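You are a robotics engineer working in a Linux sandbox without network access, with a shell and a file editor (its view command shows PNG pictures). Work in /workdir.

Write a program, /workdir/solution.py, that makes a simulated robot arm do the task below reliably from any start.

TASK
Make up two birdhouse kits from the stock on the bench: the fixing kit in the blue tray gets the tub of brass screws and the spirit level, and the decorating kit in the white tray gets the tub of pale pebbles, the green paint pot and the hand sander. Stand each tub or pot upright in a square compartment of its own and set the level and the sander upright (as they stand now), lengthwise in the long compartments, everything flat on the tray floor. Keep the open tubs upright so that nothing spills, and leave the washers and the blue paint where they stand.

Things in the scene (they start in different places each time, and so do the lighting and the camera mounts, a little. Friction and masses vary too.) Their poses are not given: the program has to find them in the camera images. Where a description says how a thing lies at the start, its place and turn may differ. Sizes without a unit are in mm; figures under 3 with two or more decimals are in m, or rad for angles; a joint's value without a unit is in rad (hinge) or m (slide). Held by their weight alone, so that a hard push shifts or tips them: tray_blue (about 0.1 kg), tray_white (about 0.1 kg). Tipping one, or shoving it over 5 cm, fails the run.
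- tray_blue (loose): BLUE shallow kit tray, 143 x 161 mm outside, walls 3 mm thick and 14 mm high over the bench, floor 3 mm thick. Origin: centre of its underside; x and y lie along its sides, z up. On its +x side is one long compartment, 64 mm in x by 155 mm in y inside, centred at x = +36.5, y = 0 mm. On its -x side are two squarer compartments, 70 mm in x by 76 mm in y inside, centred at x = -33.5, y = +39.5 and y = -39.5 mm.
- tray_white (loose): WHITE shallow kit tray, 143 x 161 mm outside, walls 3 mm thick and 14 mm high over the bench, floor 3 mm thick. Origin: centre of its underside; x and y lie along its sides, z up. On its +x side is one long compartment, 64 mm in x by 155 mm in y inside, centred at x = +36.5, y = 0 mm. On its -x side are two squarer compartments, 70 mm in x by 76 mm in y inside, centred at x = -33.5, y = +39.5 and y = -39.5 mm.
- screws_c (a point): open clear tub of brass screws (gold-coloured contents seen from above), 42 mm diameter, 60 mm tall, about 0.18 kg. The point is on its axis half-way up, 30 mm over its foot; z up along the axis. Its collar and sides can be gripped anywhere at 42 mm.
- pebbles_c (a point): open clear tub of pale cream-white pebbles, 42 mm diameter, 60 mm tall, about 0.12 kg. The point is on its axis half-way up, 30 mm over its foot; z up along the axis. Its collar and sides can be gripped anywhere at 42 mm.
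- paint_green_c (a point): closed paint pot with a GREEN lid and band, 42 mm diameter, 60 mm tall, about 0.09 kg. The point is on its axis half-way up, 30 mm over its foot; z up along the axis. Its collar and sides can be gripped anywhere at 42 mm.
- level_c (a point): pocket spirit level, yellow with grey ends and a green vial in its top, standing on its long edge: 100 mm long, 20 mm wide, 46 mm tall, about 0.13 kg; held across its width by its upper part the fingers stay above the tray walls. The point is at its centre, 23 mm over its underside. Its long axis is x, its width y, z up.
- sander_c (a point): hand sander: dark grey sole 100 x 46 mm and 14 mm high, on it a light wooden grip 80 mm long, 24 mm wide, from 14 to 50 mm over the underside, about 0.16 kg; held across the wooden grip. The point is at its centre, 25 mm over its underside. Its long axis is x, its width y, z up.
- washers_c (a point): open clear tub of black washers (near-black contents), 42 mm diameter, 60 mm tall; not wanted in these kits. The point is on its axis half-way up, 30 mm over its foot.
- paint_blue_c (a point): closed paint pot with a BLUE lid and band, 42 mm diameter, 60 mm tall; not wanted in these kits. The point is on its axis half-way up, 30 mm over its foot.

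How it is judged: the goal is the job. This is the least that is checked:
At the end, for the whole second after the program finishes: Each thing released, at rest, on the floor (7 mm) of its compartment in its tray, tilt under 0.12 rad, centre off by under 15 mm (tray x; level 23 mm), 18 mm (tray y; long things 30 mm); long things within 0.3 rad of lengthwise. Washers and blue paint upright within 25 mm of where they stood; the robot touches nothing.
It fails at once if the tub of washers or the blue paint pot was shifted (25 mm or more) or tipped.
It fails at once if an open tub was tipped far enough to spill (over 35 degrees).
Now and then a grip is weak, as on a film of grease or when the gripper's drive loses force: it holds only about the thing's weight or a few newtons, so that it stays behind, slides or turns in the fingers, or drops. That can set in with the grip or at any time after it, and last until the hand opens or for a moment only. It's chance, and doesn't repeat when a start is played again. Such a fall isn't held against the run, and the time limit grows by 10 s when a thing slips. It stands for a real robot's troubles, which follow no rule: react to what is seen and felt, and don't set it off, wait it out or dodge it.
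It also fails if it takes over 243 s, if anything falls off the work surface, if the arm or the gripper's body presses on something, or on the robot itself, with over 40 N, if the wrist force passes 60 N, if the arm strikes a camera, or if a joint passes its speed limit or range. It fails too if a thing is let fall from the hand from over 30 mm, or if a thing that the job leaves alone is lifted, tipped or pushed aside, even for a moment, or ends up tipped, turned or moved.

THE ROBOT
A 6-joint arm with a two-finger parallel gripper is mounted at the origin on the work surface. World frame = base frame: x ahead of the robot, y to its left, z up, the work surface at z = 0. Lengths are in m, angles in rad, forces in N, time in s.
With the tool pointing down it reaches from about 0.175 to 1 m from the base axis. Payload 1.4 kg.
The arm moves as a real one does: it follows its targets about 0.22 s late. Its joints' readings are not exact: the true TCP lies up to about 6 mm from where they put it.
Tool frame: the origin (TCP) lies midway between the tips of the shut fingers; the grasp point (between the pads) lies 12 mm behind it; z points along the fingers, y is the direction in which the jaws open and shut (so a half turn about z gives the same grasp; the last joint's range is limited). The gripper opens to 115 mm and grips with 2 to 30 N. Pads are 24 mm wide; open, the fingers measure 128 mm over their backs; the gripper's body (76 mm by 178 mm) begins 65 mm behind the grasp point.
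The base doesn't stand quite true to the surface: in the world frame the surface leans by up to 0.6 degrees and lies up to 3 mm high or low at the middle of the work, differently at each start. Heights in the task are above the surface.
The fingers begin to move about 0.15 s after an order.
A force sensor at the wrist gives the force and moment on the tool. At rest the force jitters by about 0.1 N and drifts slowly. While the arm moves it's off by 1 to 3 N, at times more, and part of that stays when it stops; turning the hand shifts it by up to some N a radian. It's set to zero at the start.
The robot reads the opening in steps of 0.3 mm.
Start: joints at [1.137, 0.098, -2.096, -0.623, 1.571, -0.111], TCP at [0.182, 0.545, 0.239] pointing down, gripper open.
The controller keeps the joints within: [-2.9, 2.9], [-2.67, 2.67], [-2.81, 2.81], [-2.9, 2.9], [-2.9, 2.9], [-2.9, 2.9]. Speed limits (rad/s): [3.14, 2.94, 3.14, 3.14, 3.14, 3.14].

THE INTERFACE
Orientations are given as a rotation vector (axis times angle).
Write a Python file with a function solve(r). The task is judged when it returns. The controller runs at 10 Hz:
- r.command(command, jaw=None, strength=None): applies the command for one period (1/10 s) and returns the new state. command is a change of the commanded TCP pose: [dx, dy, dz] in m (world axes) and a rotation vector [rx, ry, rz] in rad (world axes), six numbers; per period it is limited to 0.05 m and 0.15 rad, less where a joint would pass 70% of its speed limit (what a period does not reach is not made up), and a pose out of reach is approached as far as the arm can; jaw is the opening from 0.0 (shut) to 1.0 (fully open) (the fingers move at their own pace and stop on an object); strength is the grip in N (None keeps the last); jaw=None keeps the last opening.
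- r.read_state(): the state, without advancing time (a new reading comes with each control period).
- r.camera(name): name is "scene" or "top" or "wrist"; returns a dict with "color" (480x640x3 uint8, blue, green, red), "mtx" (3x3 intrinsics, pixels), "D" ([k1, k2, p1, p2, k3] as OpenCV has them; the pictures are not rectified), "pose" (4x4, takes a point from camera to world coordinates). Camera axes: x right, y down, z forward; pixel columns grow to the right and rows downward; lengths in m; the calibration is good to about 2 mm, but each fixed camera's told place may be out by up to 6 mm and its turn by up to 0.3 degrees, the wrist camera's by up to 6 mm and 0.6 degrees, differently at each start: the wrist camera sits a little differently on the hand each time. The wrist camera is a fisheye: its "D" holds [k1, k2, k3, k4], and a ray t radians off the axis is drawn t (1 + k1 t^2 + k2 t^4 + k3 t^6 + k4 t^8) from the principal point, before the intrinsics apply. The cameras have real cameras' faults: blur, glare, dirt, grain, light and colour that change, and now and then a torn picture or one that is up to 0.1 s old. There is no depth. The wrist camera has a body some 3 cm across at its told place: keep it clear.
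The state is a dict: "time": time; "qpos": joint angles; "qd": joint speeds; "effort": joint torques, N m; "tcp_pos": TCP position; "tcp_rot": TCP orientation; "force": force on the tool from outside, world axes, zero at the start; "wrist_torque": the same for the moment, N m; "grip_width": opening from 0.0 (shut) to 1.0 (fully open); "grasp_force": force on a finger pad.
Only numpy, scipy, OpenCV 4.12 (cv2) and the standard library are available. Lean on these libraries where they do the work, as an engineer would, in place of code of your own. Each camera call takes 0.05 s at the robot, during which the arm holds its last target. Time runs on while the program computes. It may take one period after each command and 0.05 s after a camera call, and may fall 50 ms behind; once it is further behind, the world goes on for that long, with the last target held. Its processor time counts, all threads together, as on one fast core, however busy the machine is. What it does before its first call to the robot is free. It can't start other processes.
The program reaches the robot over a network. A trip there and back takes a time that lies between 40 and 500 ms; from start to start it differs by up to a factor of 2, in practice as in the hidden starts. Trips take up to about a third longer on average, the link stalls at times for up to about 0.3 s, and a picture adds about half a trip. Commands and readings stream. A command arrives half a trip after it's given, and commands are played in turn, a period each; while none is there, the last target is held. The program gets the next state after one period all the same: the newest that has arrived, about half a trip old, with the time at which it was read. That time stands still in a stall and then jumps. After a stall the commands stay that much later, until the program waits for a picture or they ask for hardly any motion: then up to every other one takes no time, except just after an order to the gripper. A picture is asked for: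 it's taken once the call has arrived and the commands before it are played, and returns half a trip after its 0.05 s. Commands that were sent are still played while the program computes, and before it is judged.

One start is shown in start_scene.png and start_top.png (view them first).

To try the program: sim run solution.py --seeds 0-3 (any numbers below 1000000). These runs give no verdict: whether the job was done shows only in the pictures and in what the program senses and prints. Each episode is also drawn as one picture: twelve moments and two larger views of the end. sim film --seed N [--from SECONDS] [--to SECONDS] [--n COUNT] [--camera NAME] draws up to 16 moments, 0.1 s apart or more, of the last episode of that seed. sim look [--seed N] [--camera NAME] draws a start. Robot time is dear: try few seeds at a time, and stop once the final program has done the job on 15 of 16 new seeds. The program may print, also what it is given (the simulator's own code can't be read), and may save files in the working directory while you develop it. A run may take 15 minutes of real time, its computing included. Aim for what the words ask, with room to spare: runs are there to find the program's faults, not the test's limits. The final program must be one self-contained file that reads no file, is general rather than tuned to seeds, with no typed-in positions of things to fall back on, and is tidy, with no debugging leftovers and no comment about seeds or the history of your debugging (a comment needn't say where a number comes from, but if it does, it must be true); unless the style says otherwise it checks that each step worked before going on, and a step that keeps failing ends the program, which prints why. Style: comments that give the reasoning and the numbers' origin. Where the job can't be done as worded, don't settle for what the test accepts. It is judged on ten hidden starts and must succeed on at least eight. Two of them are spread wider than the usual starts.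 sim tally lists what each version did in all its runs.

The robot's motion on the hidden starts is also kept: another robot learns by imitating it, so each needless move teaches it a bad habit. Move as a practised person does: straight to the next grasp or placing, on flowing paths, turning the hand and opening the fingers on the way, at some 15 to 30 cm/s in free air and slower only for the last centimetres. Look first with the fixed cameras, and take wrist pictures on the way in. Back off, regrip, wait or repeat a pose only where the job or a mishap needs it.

View /workdir/start_scene.png

View /workdir/start_top.png

```bash
cd /workdir; ls -la; sim --help; sim run --help; sim look --help; sim film --help; nproc; python3 -V
```

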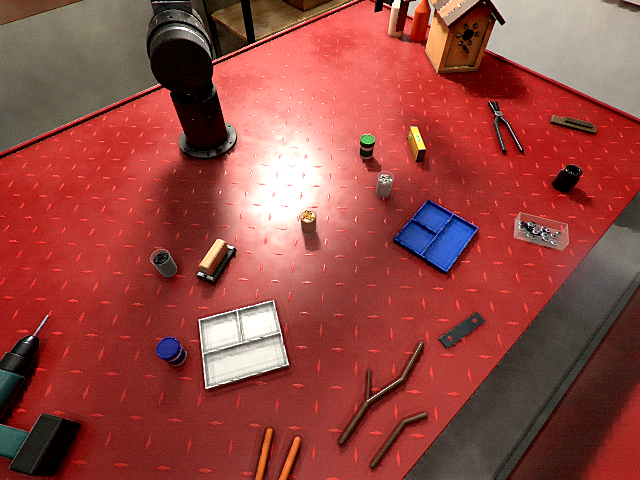

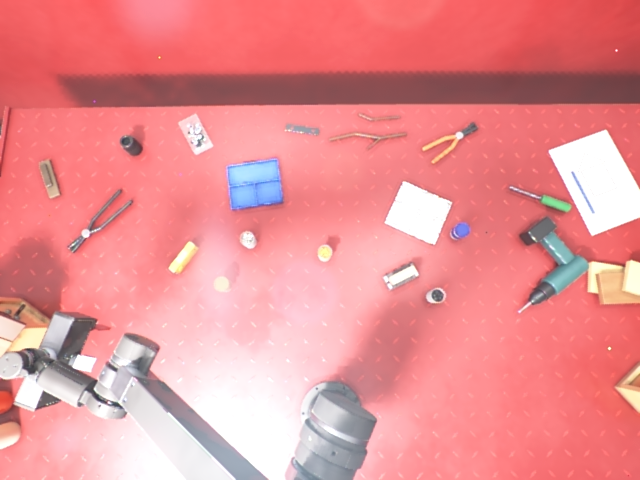

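```text
total 888
drwxr-xr-x  3 agent agent   4096 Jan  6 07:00 .
drwxr-xr-x 23 root  root    4096 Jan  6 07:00 ..
drwxr-xr-x  2 agent agent   4096 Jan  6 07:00 pics
-rw-r--r--  1 agent agent 595219 Jan  1  1970 start_scene.png
-rw-r--r--  1 agent agent 297015 Jan  1  1970 start_top.png
usage: sim [-h] {run,look,film,tally} ...

positional arguments:
  {run,look,film,tally}

options:
  -h, --help            show this help message and exit
usage: sim run [-h] [--seeds SEEDS] [--film] program

positional arguments:
  program

options:
  -h, --help     show this help message and exit
  --seeds SEEDS
  --film
usage: sim look [-h] [--seed SEED] [--camera CAMERA]

options:
  -h, --help       show this help message and exit
  --seed SEED
  --camera CAMERA
usage: sim film [-h] [--seed SEED] [--from START] [--to STOP] [--n N]
                [--camera CAMERA]

options:
  -h, --help       show this help message and exit
  --seed SEED
  --from START
  --to STOP
  --n N
  --camera CAMERA
4
Python 3.13.15
```

```bash
cd /workdir; for s in 1 2 3; do sim look --seed $s; done; sim look --seed 1 --camera wrist; ls -la pics; sim tally
```

```text
picture: /workdir/pics/look_1.png
picture: /workdir/pics/look_2.png
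picture: /workdir/pics/look_3.png
picture: /workdir/pics/look_4.png
total 2032
drwxr-xr-x 2 agent agent   4096 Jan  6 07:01 .
drwxr-xr-x 3 agent agent   4096 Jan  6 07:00 ..
-rw-r--r-- 1 agent agent 535186 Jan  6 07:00 look_1.png
-rw-r--r-- 1 agent agent 505414 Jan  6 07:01 look_2.png
-rw-r--r-- 1 agent agent 508093 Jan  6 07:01 look_3.png
-rw-r--r-- 1 agent agent 513036 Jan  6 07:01 look_4.png
no runs yet
```

View /workdir/pics/look_1.png

View /workdir/pics/look_2.png

View /workdir/pics/look_3.png

View /workdir/pics/look_4.png

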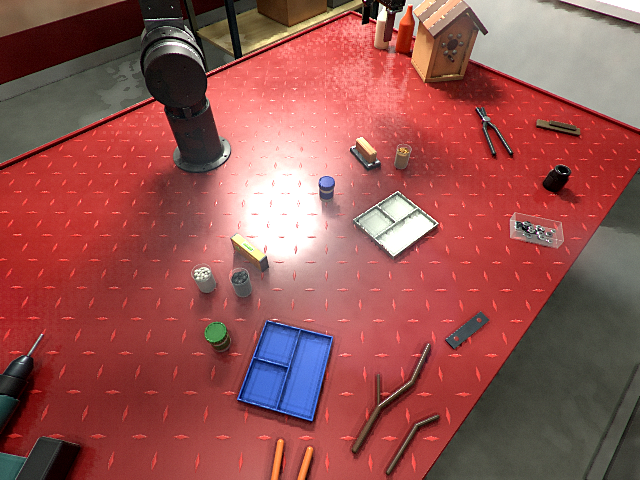

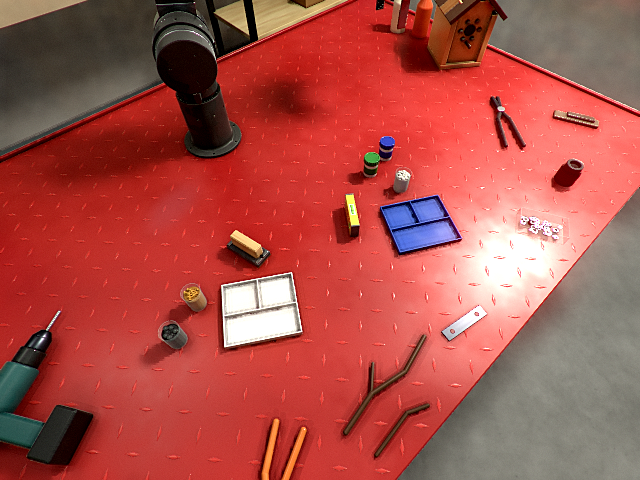

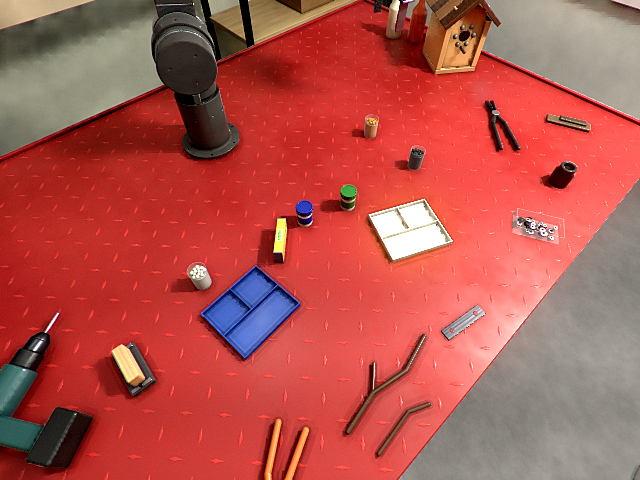

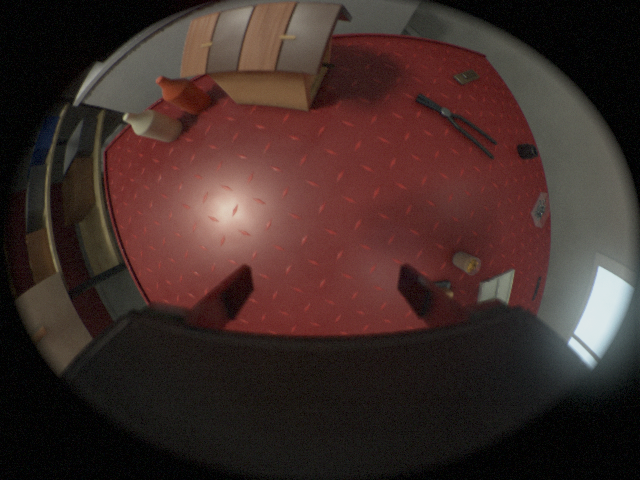

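```bash
cd /workdir; mkdir -p data; cat > probe.py <<'E'
import numpy as np, pickle, os, time
def solve(r):
    s=r.read_state()
    d={'state':s}
    for n in ['scene','top','wrist','scene','top']:
        c=r.camera(n); d.setdefault(n,[]).append(c)
        print(n, r.read_state()['time'])
    name='data/p_%d_%d.pkl'%(time.time()*1000,os.getpid())
    pickle.dump(d,open(name,'wb'))
    np.set_printoptions(precision=4,suppress=True)
    print(name)
    print(s)
    for n in ['scene','top','wrist']:
        c=d[n][0]; print(n,c.keys(),c['mtx'],c['D'],c['pose'],sep='\n')
E
time sim run probe.py --seeds 0-1; ls data pics
```

```text
seed 0: ran (4.03 s)
  peaks (forces smoothed over 0.04 s; joint_speed as a share of its limit): {'wrist_N': 0.01, 'joint_speed': 0.0}
  printed:
    scene 0.3833
    top 0.925
    wrist 1.475
    scene 2.025
    top 2.5667
    data/p_1799218918663_1118.pkl
    {'time': 0.0, 'qpos': array([ 1.1366,  0.0986, -2.0971, -0.6224,  1.5708, -0.1114]), 'qd': array([ 0.0003, -0.0003, -0.0001, -0.0004, -0.0012,  0.0001]), 'effort': array([ -0.005 , -17.6341,  14.13  ,  -2.293 ,  -0.0063,   0.0062]), 'tcp_pos': array([0.1821, 0.5446, 0.2373]), 'tcp_rot': array([ 2.5485,  1.8349, -0.0034]), 'force': array([0., 0., 0.]), 'wrist_torque': array([-0.0001, -0.0008,  0.0005]), 'grasp_force': 0.0, 'grip_width': 0.999304952215465}
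    scene
    dict_keys(['color', 'mtx', 'D', 'pose'])
    [[366.73   0.   320.78]
     [  0.   366.79 231.74]
     [  0.     0.     1.  ]]
    [-0.0328  0.0366 -0.0002  0.     -0.0126]
    [[ 0.6786  0.6027 -0.4198  0.8539]
     [ 0.7345 -0.5525  0.3941 -0.3343]
     [ 0.0056 -0.5758 -0.8176  0.7638]
     [ 0.      0.      0.      1.    ]]
    top
    dict_keys(['color', 'mtx', 'D', 'pose'])
    [[392.82   0.   321.86]
     [  0.   392.22 243.25]
     [  0.     0.     1.  ]]
    [-0.0536  0.0599  0.0004  0.0013 -0.0205]
    [[-0.0242 -0.9743  0.2242  0.2427]
     [-0.9997  0.0253  0.0022 -0.006 ]
     [-0.0078 -0.224  -0.9745  1.1668]
     [ 0.      0.      0.      1.    ]]
    wrist
    dict_keys(['color', 'mtx', 'D', 'pose'])
    [[217.0933   0.     321.8267]
     [  0.     193.2133 243.1533]
     [  0.       0.       1.    ]]
    [-0.0148 -0.0311  0.0097 -0.001 ]
    [[ 0.9483 -0.3069 -0.0806  0.1979]
     [-0.3173 -0.918  -0.2378  0.6114]
     [-0.001   0.2511 -0.968   0.3857]
     [ 0.      0.      0.      1.    ]]
seed 1: ran (3.79 s)
  peaks (forces smoothed over 0.04 s; joint_speed as a share of its limit): {'wrist_N': 0.03, 'joint_speed': 0.0}
  printed:
    scene 0.3583
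    top 0.8417
    wrist 1.3417
    scene 1.8417
    top 2.3417
    data/p_1799218914663_1121.pkl
    {'time': 0.0, 'qpos': array([ 1.1366,  0.0979, -2.0972, -0.6224,  1.5708, -0.1114]), 'qd': array([-0.0001,  0.    , -0.0005, -0.0011,  0.0009,  0.0009]), 'effort': array([ -0.1442, -20.8261,  14.227 ,  -2.2987,   0.0074,   0.0143]), 'tcp_pos': array([0.1821, 0.5446, 0.2377]), 'tcp_rot': array([ 2.5488,  1.8351, -0.0025]), 'force': array([0., 0., 0.]), 'wrist_torque': array([0.0096, 0.0064, 0.0036]), 'grasp_force': 0.0, 'grip_width': 0.999304952215465}
    scene
    dict_keys(['color', 'mtx', 'D', 'pose'])
    [[366.73   0.   320.78]
     [  0.   366.79 231.74]
     [  0.     0.     1.  ]]
    [-0.0328  0.0366 -0.0002  0.     -0.0126]
    [[ 0.7035  0.5618 -0.4353  0.8626]
     [ 0.7107 -0.5557  0.4314 -0.351 ]
     [ 0.0004 -0.6129 -0.7902  0.7217]
     [ 0.      0.      0.      1.    ]]
    top
    dict_keys(['color', 'mtx', 'D', 'pose'])
    [[392.82   0.   321.86]
     [  0.   392.22 243.25]
     [  0.     0.     1.  ]]
    [-0.0536  0.0599  0.0004  0.0013 -0.0205]
    [[-0.0387 -0.9739  0.2238  0.2348]
     [-0.9992  0.0397  0.0002  0.0117]
     [-0.009  -0.2236 -0.9746  1.1872]
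     [ 0.      0.      0.      1.    ]]
    wrist
    dict_keys(['color', 'mtx', 'D', 'pose'])
    [[217.0933   0.     321.8267]
     [  0.     193.2133 243.1533]
     [  0.       0.       1.    ]]
    [-0.0148 -0.0311  0.0097 -0.001 ]
    [[ 0.9483 -0.307  -0.0803  0.1979]
     [-0.3173 -0.9182 -0.2372  0.6113]
     [-0.0009  0.2504 -0.9681  0.3861]
     [ 0.      0.      0.      1.    ]]
2 run
data:
p_1799218914663_1121.pkl
p_1799218918663_1118.pkl

pics:
look_1.png
look_2.png
look_3.png
look_4.png

real	0m22.398s
user	0m0.083s
sys	0m0.035s
```

```bash
cd /workdir; cat > probe.py <<'E'
import numpy as np, pickle, os, time
def solve(r):
    d={'state':r.read_state()}
    for n in ['scene','top']:
        d[n]=[r.camera(n)]
    name='data/p_%d_%d.pkl'%(time.time()*1000,os.getpid())
    pickle.dump(d,open(name,'wb'))
    print(name)
E
mv data/p_1799218918663_1118.pkl data/s0.pkl; mv data/p_1799218914663_1121.pkl data/s1.pkl
time sim run probe.py --seeds 2-23 > probe.log; awk '/^seed/{s=$2;sub(":","",s)} /data\/p_/{print "mv",$1,"data/s" s ".pkl"}' probe.log | sh; grep ^seed probe.log; ls data pics
cat > mont.py <<'E'
import pickle,cv2,numpy as np
for cam in ['scene','top']:
  for k in range(2):
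    ims=[]
    for s in range(12*k,12*k+12):
        c=pickle.load(open(f'data/s{s}.pkl','rb'))[cam][0]['color']
        c=(c[90:450,60:540] if cam=='scene' else cv2.resize(c[110:380,140:500],(480,360))).copy()
        cv2.putText(c,str(s),(5,20),0,.7,(0,255,255),2); ims.append(c)
    cv2.imwrite(f'pics/m_{cam}{k}.png',np.vstack([np.hstack(ims[i:i+4]) for i in (0,4,8)]))
E
python3 mont.py
```

```text
seed 2: ran (2.18 s)
seed 3: ran (2.02 s)
seed 4: ran (2.1 s)
seed 5: ran (2.25 s)
seed 6: ran (1.95 s)
seed 7: ran (1.97 s)
seed 8: ran (2.05 s)
seed 9: ran (2.27 s)
seed 10: ran (2.03 s)
seed 11: ran (2.0 s)
seed 12: ran (2.13 s)
seed 13: ran (2.0 s)
seed 14: ran (2.28 s)
seed 15: ran (2.17 s)
seed 16: ran (2.29 s)
seed 17: ran (2.06 s)
seed 18: ran (2.19 s)
seed 19: ran (2.34 s)
seed 20: ran (2.03 s)
seed 21: ran (1.98 s)
seed 22: ran (2.07 s)
seed 23: ran (2.02 s)
data:
s0.pkl
s1.pkl
s10.pkl
s11.pkl
s12.pkl
s13.pkl
s14.pkl
s15.pkl
s16.pkl
s17.pkl
s18.pkl
s19.pkl
s2.pkl
s20.pkl
s21.pkl
s22.pkl
s23.pkl
s3.pkl
s4.pkl
s5.pkl
s6.pkl
s7.pkl
s8.pkl
s9.pkl

pics:
look_1.png
look_2.png
look_3.png
look_4.png

real	1m25.933s
user	0m0.087s
sys	0m0.038s
```

View /workdir/pics/m_scene0.png

View /workdir/pics/m_scene1.png

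View /workdir/pics/m_top0.png

View /workdir/pics/m_top1.png

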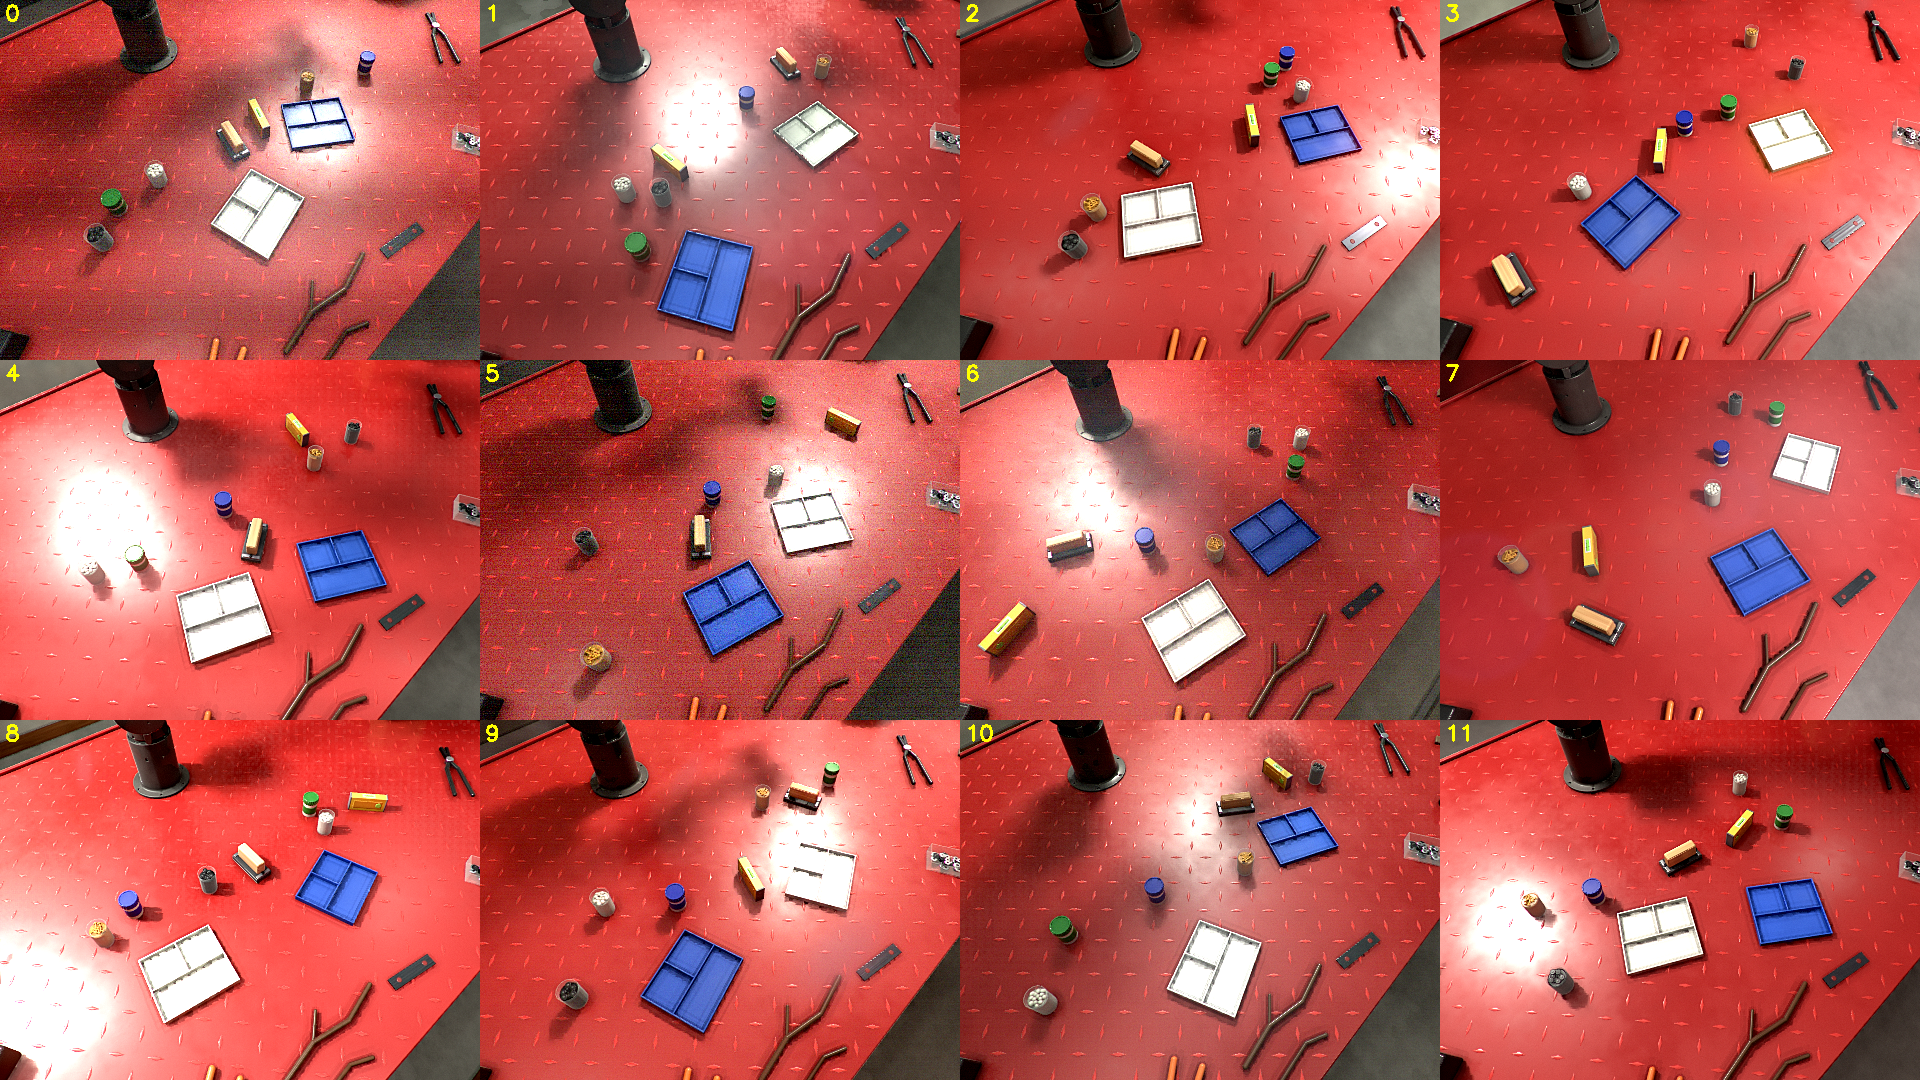

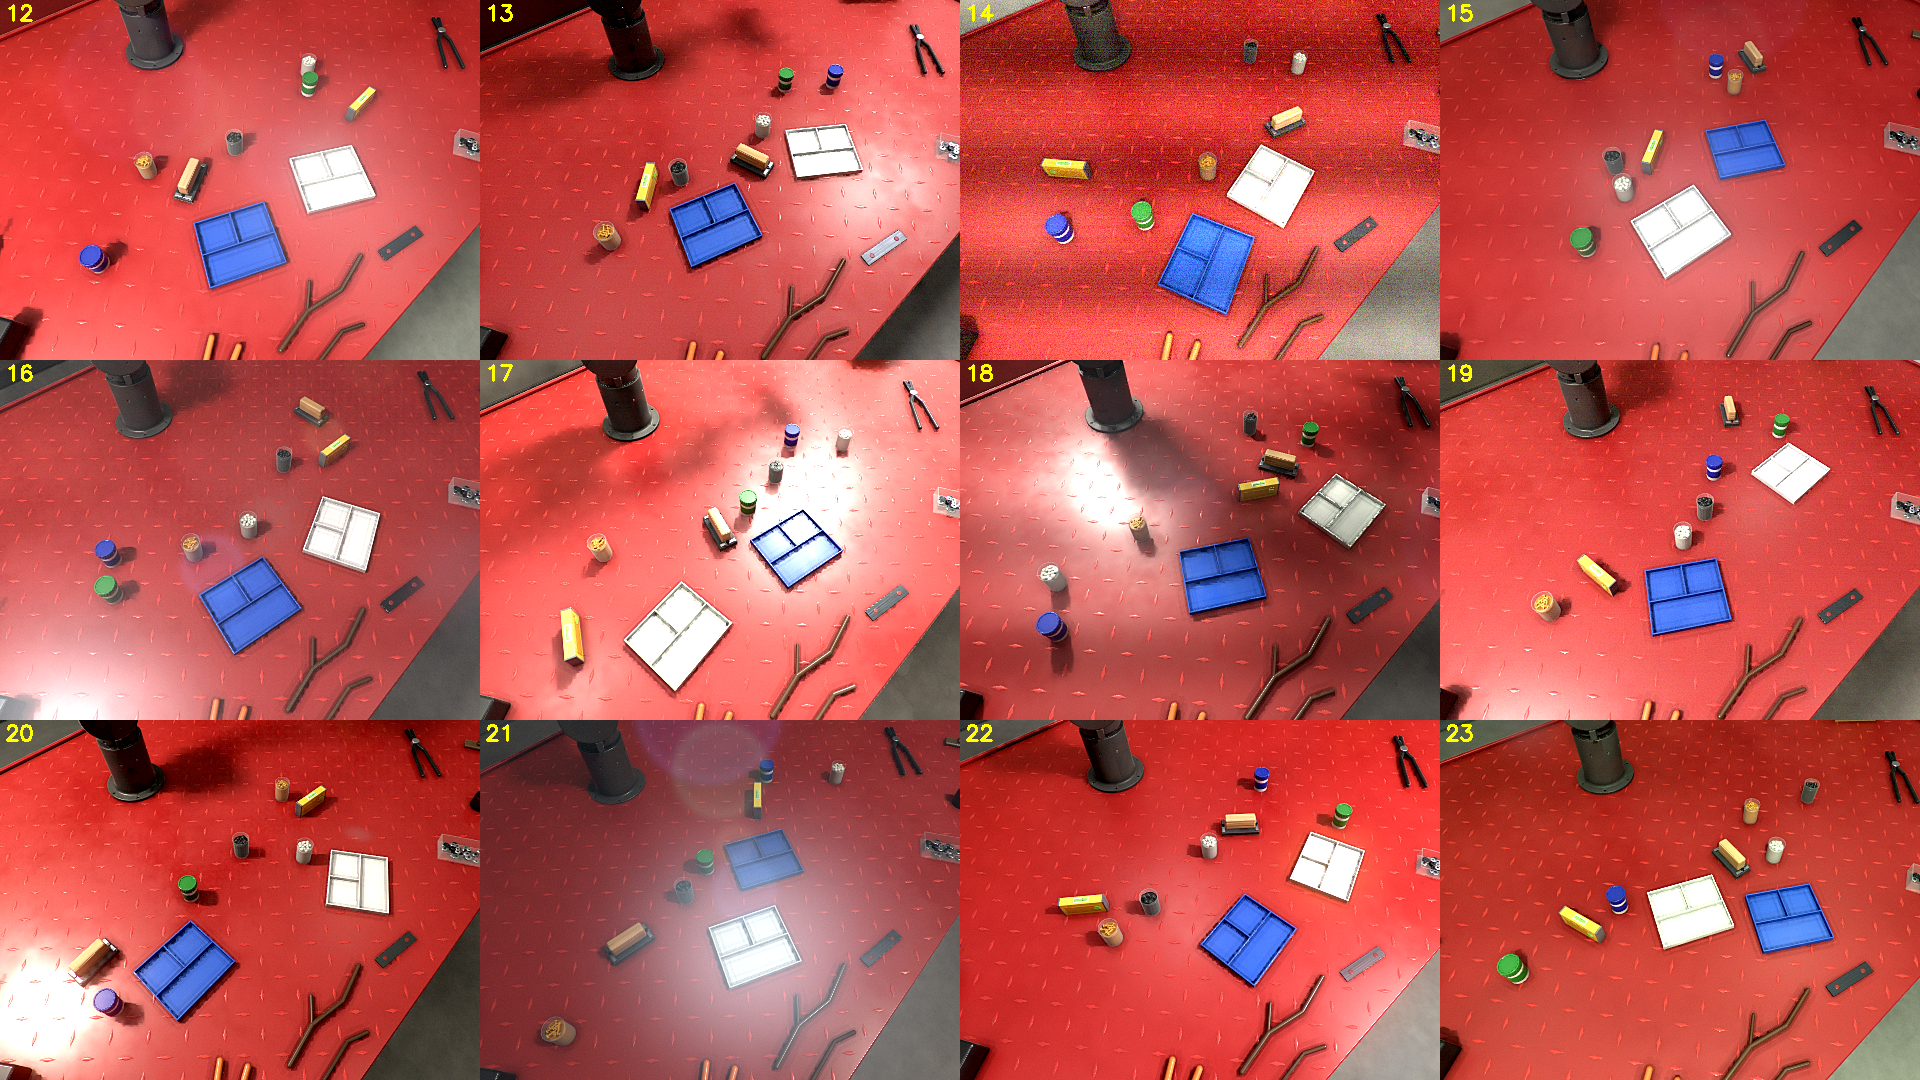

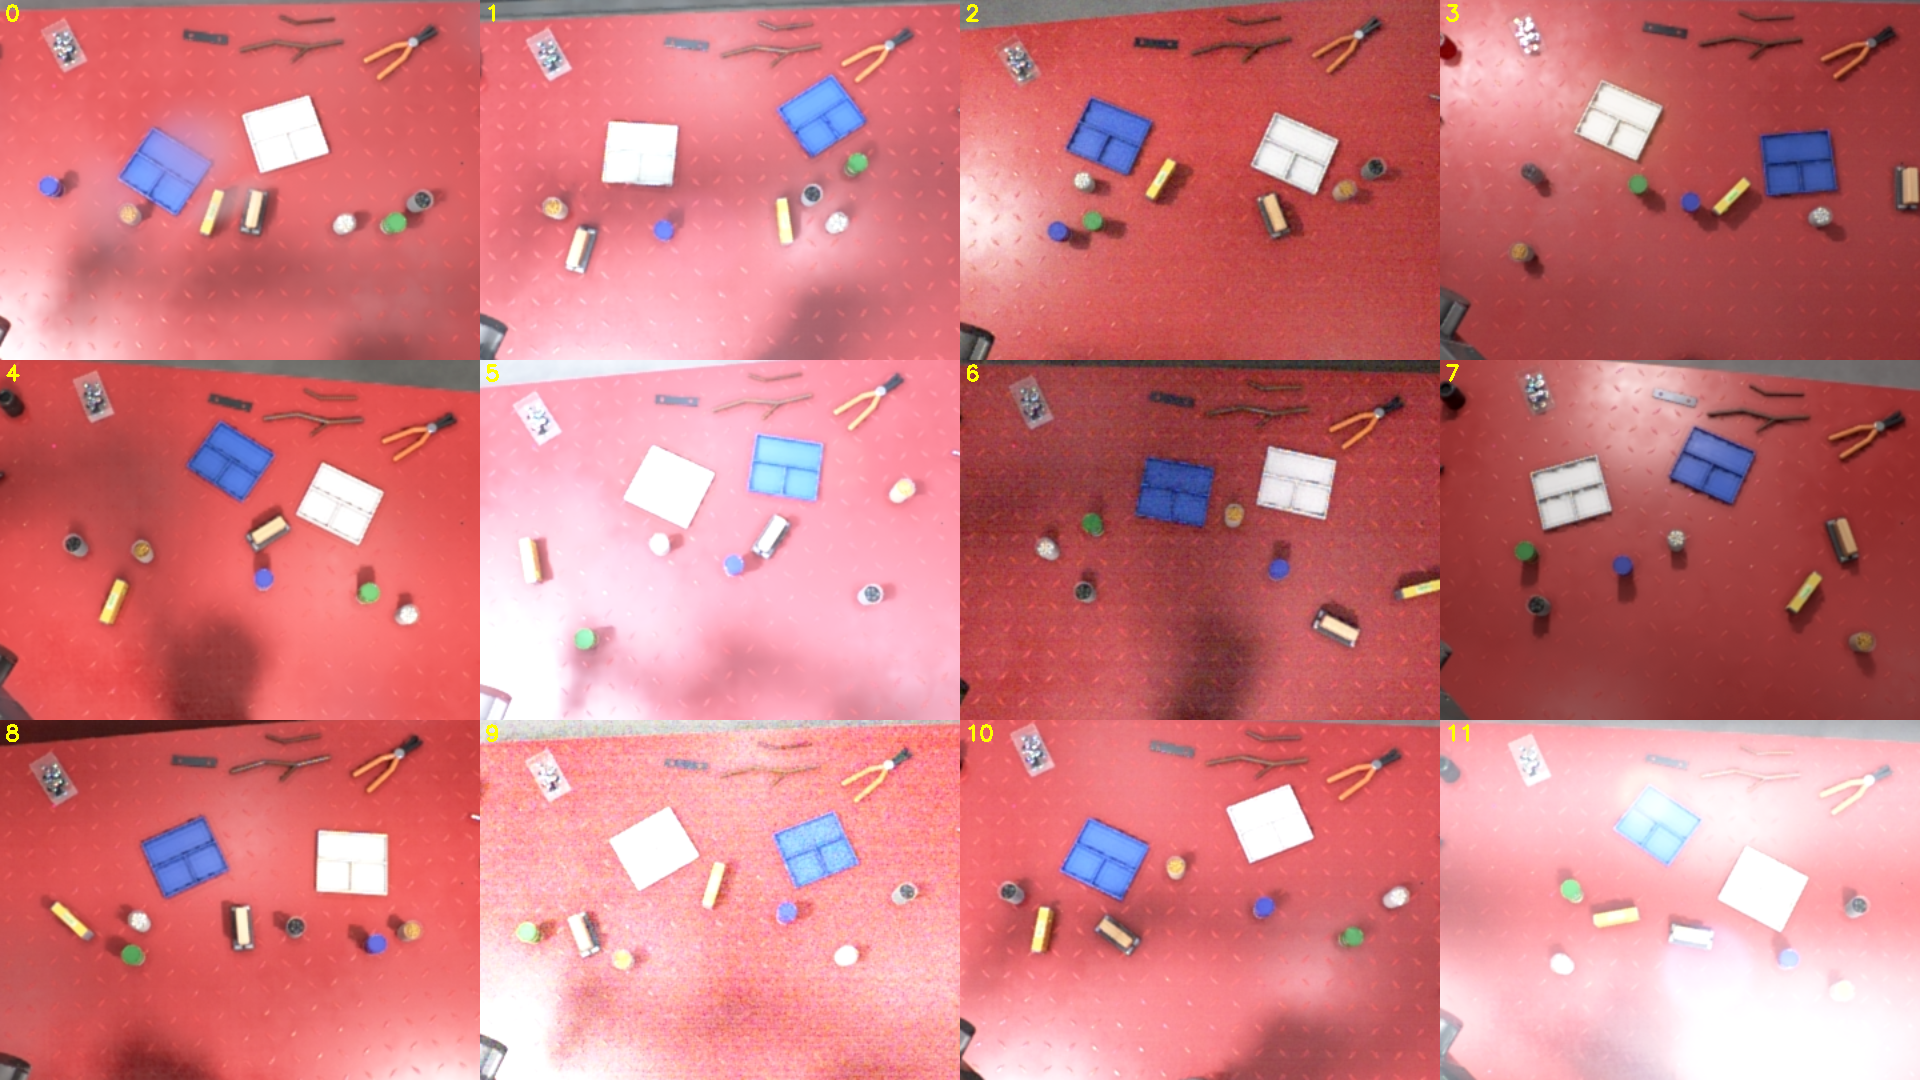

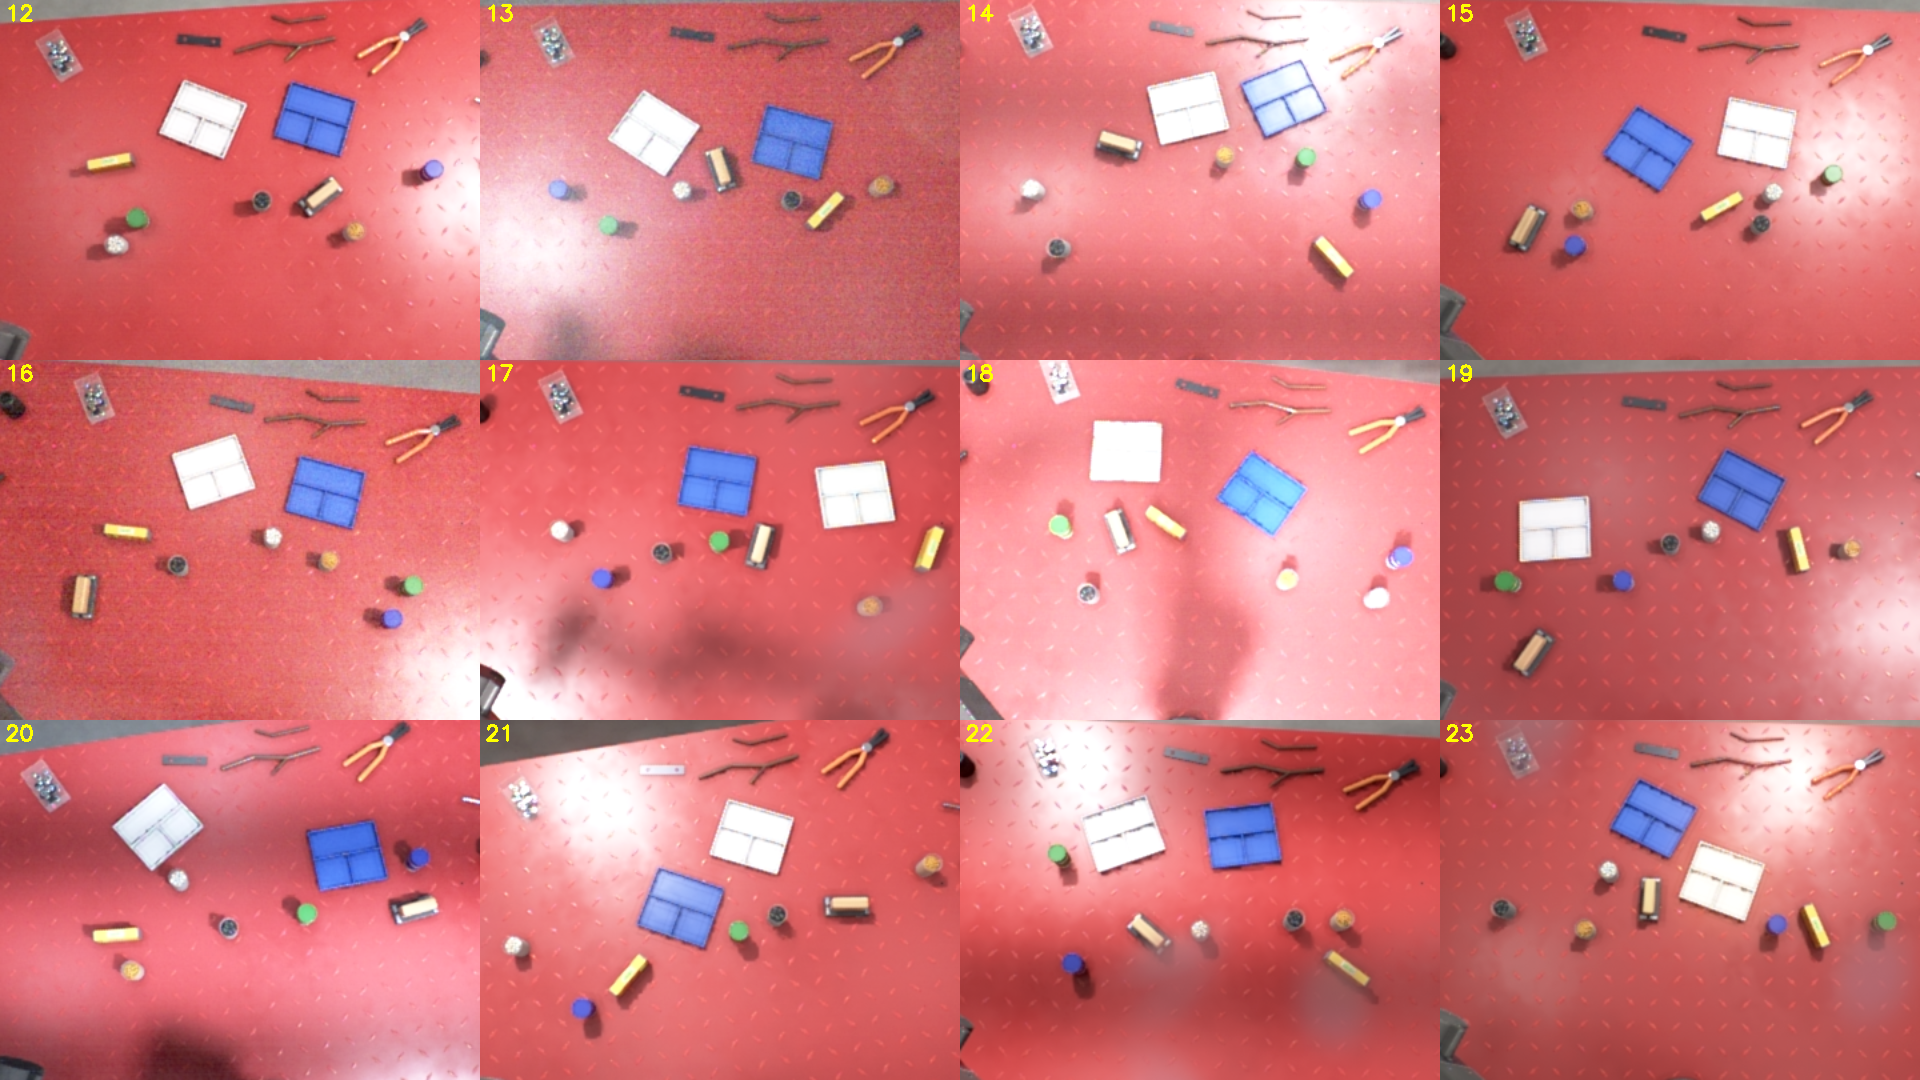

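```bash
cd /workdir; python3 - <<'E'
import pickle,cv2,numpy as np
L=lambda s,c:pickle.load(open(f'data/s{s}.pkl','rb'))[c][0]['color']
a=cv2.resize(L(22,'scene')[190:360,160:480],None,fx=5,fy=5,interpolation=cv2.INTER_CUBIC)
b=cv2.resize(L(3,'scene')[190:400,80:400],None,fx=5,fy=5,interpolation=cv2.INTER_CUBIC)
cv2.imwrite('pics/z.png',np.vstack([a,b]))
cv2.imwrite('pics/w.png',np.hstack([cv2.resize(np.clip(L(s,'wrist')[200:400,130:510]*1.8,0,255).astype('uint8'),None,fx=2.5,fy=2.5,interpolation=cv2.INTER_CUBIC) for s in (0,1)]))
E
```

View /workdir/pics/z.png

View /workdir/pics/w.png

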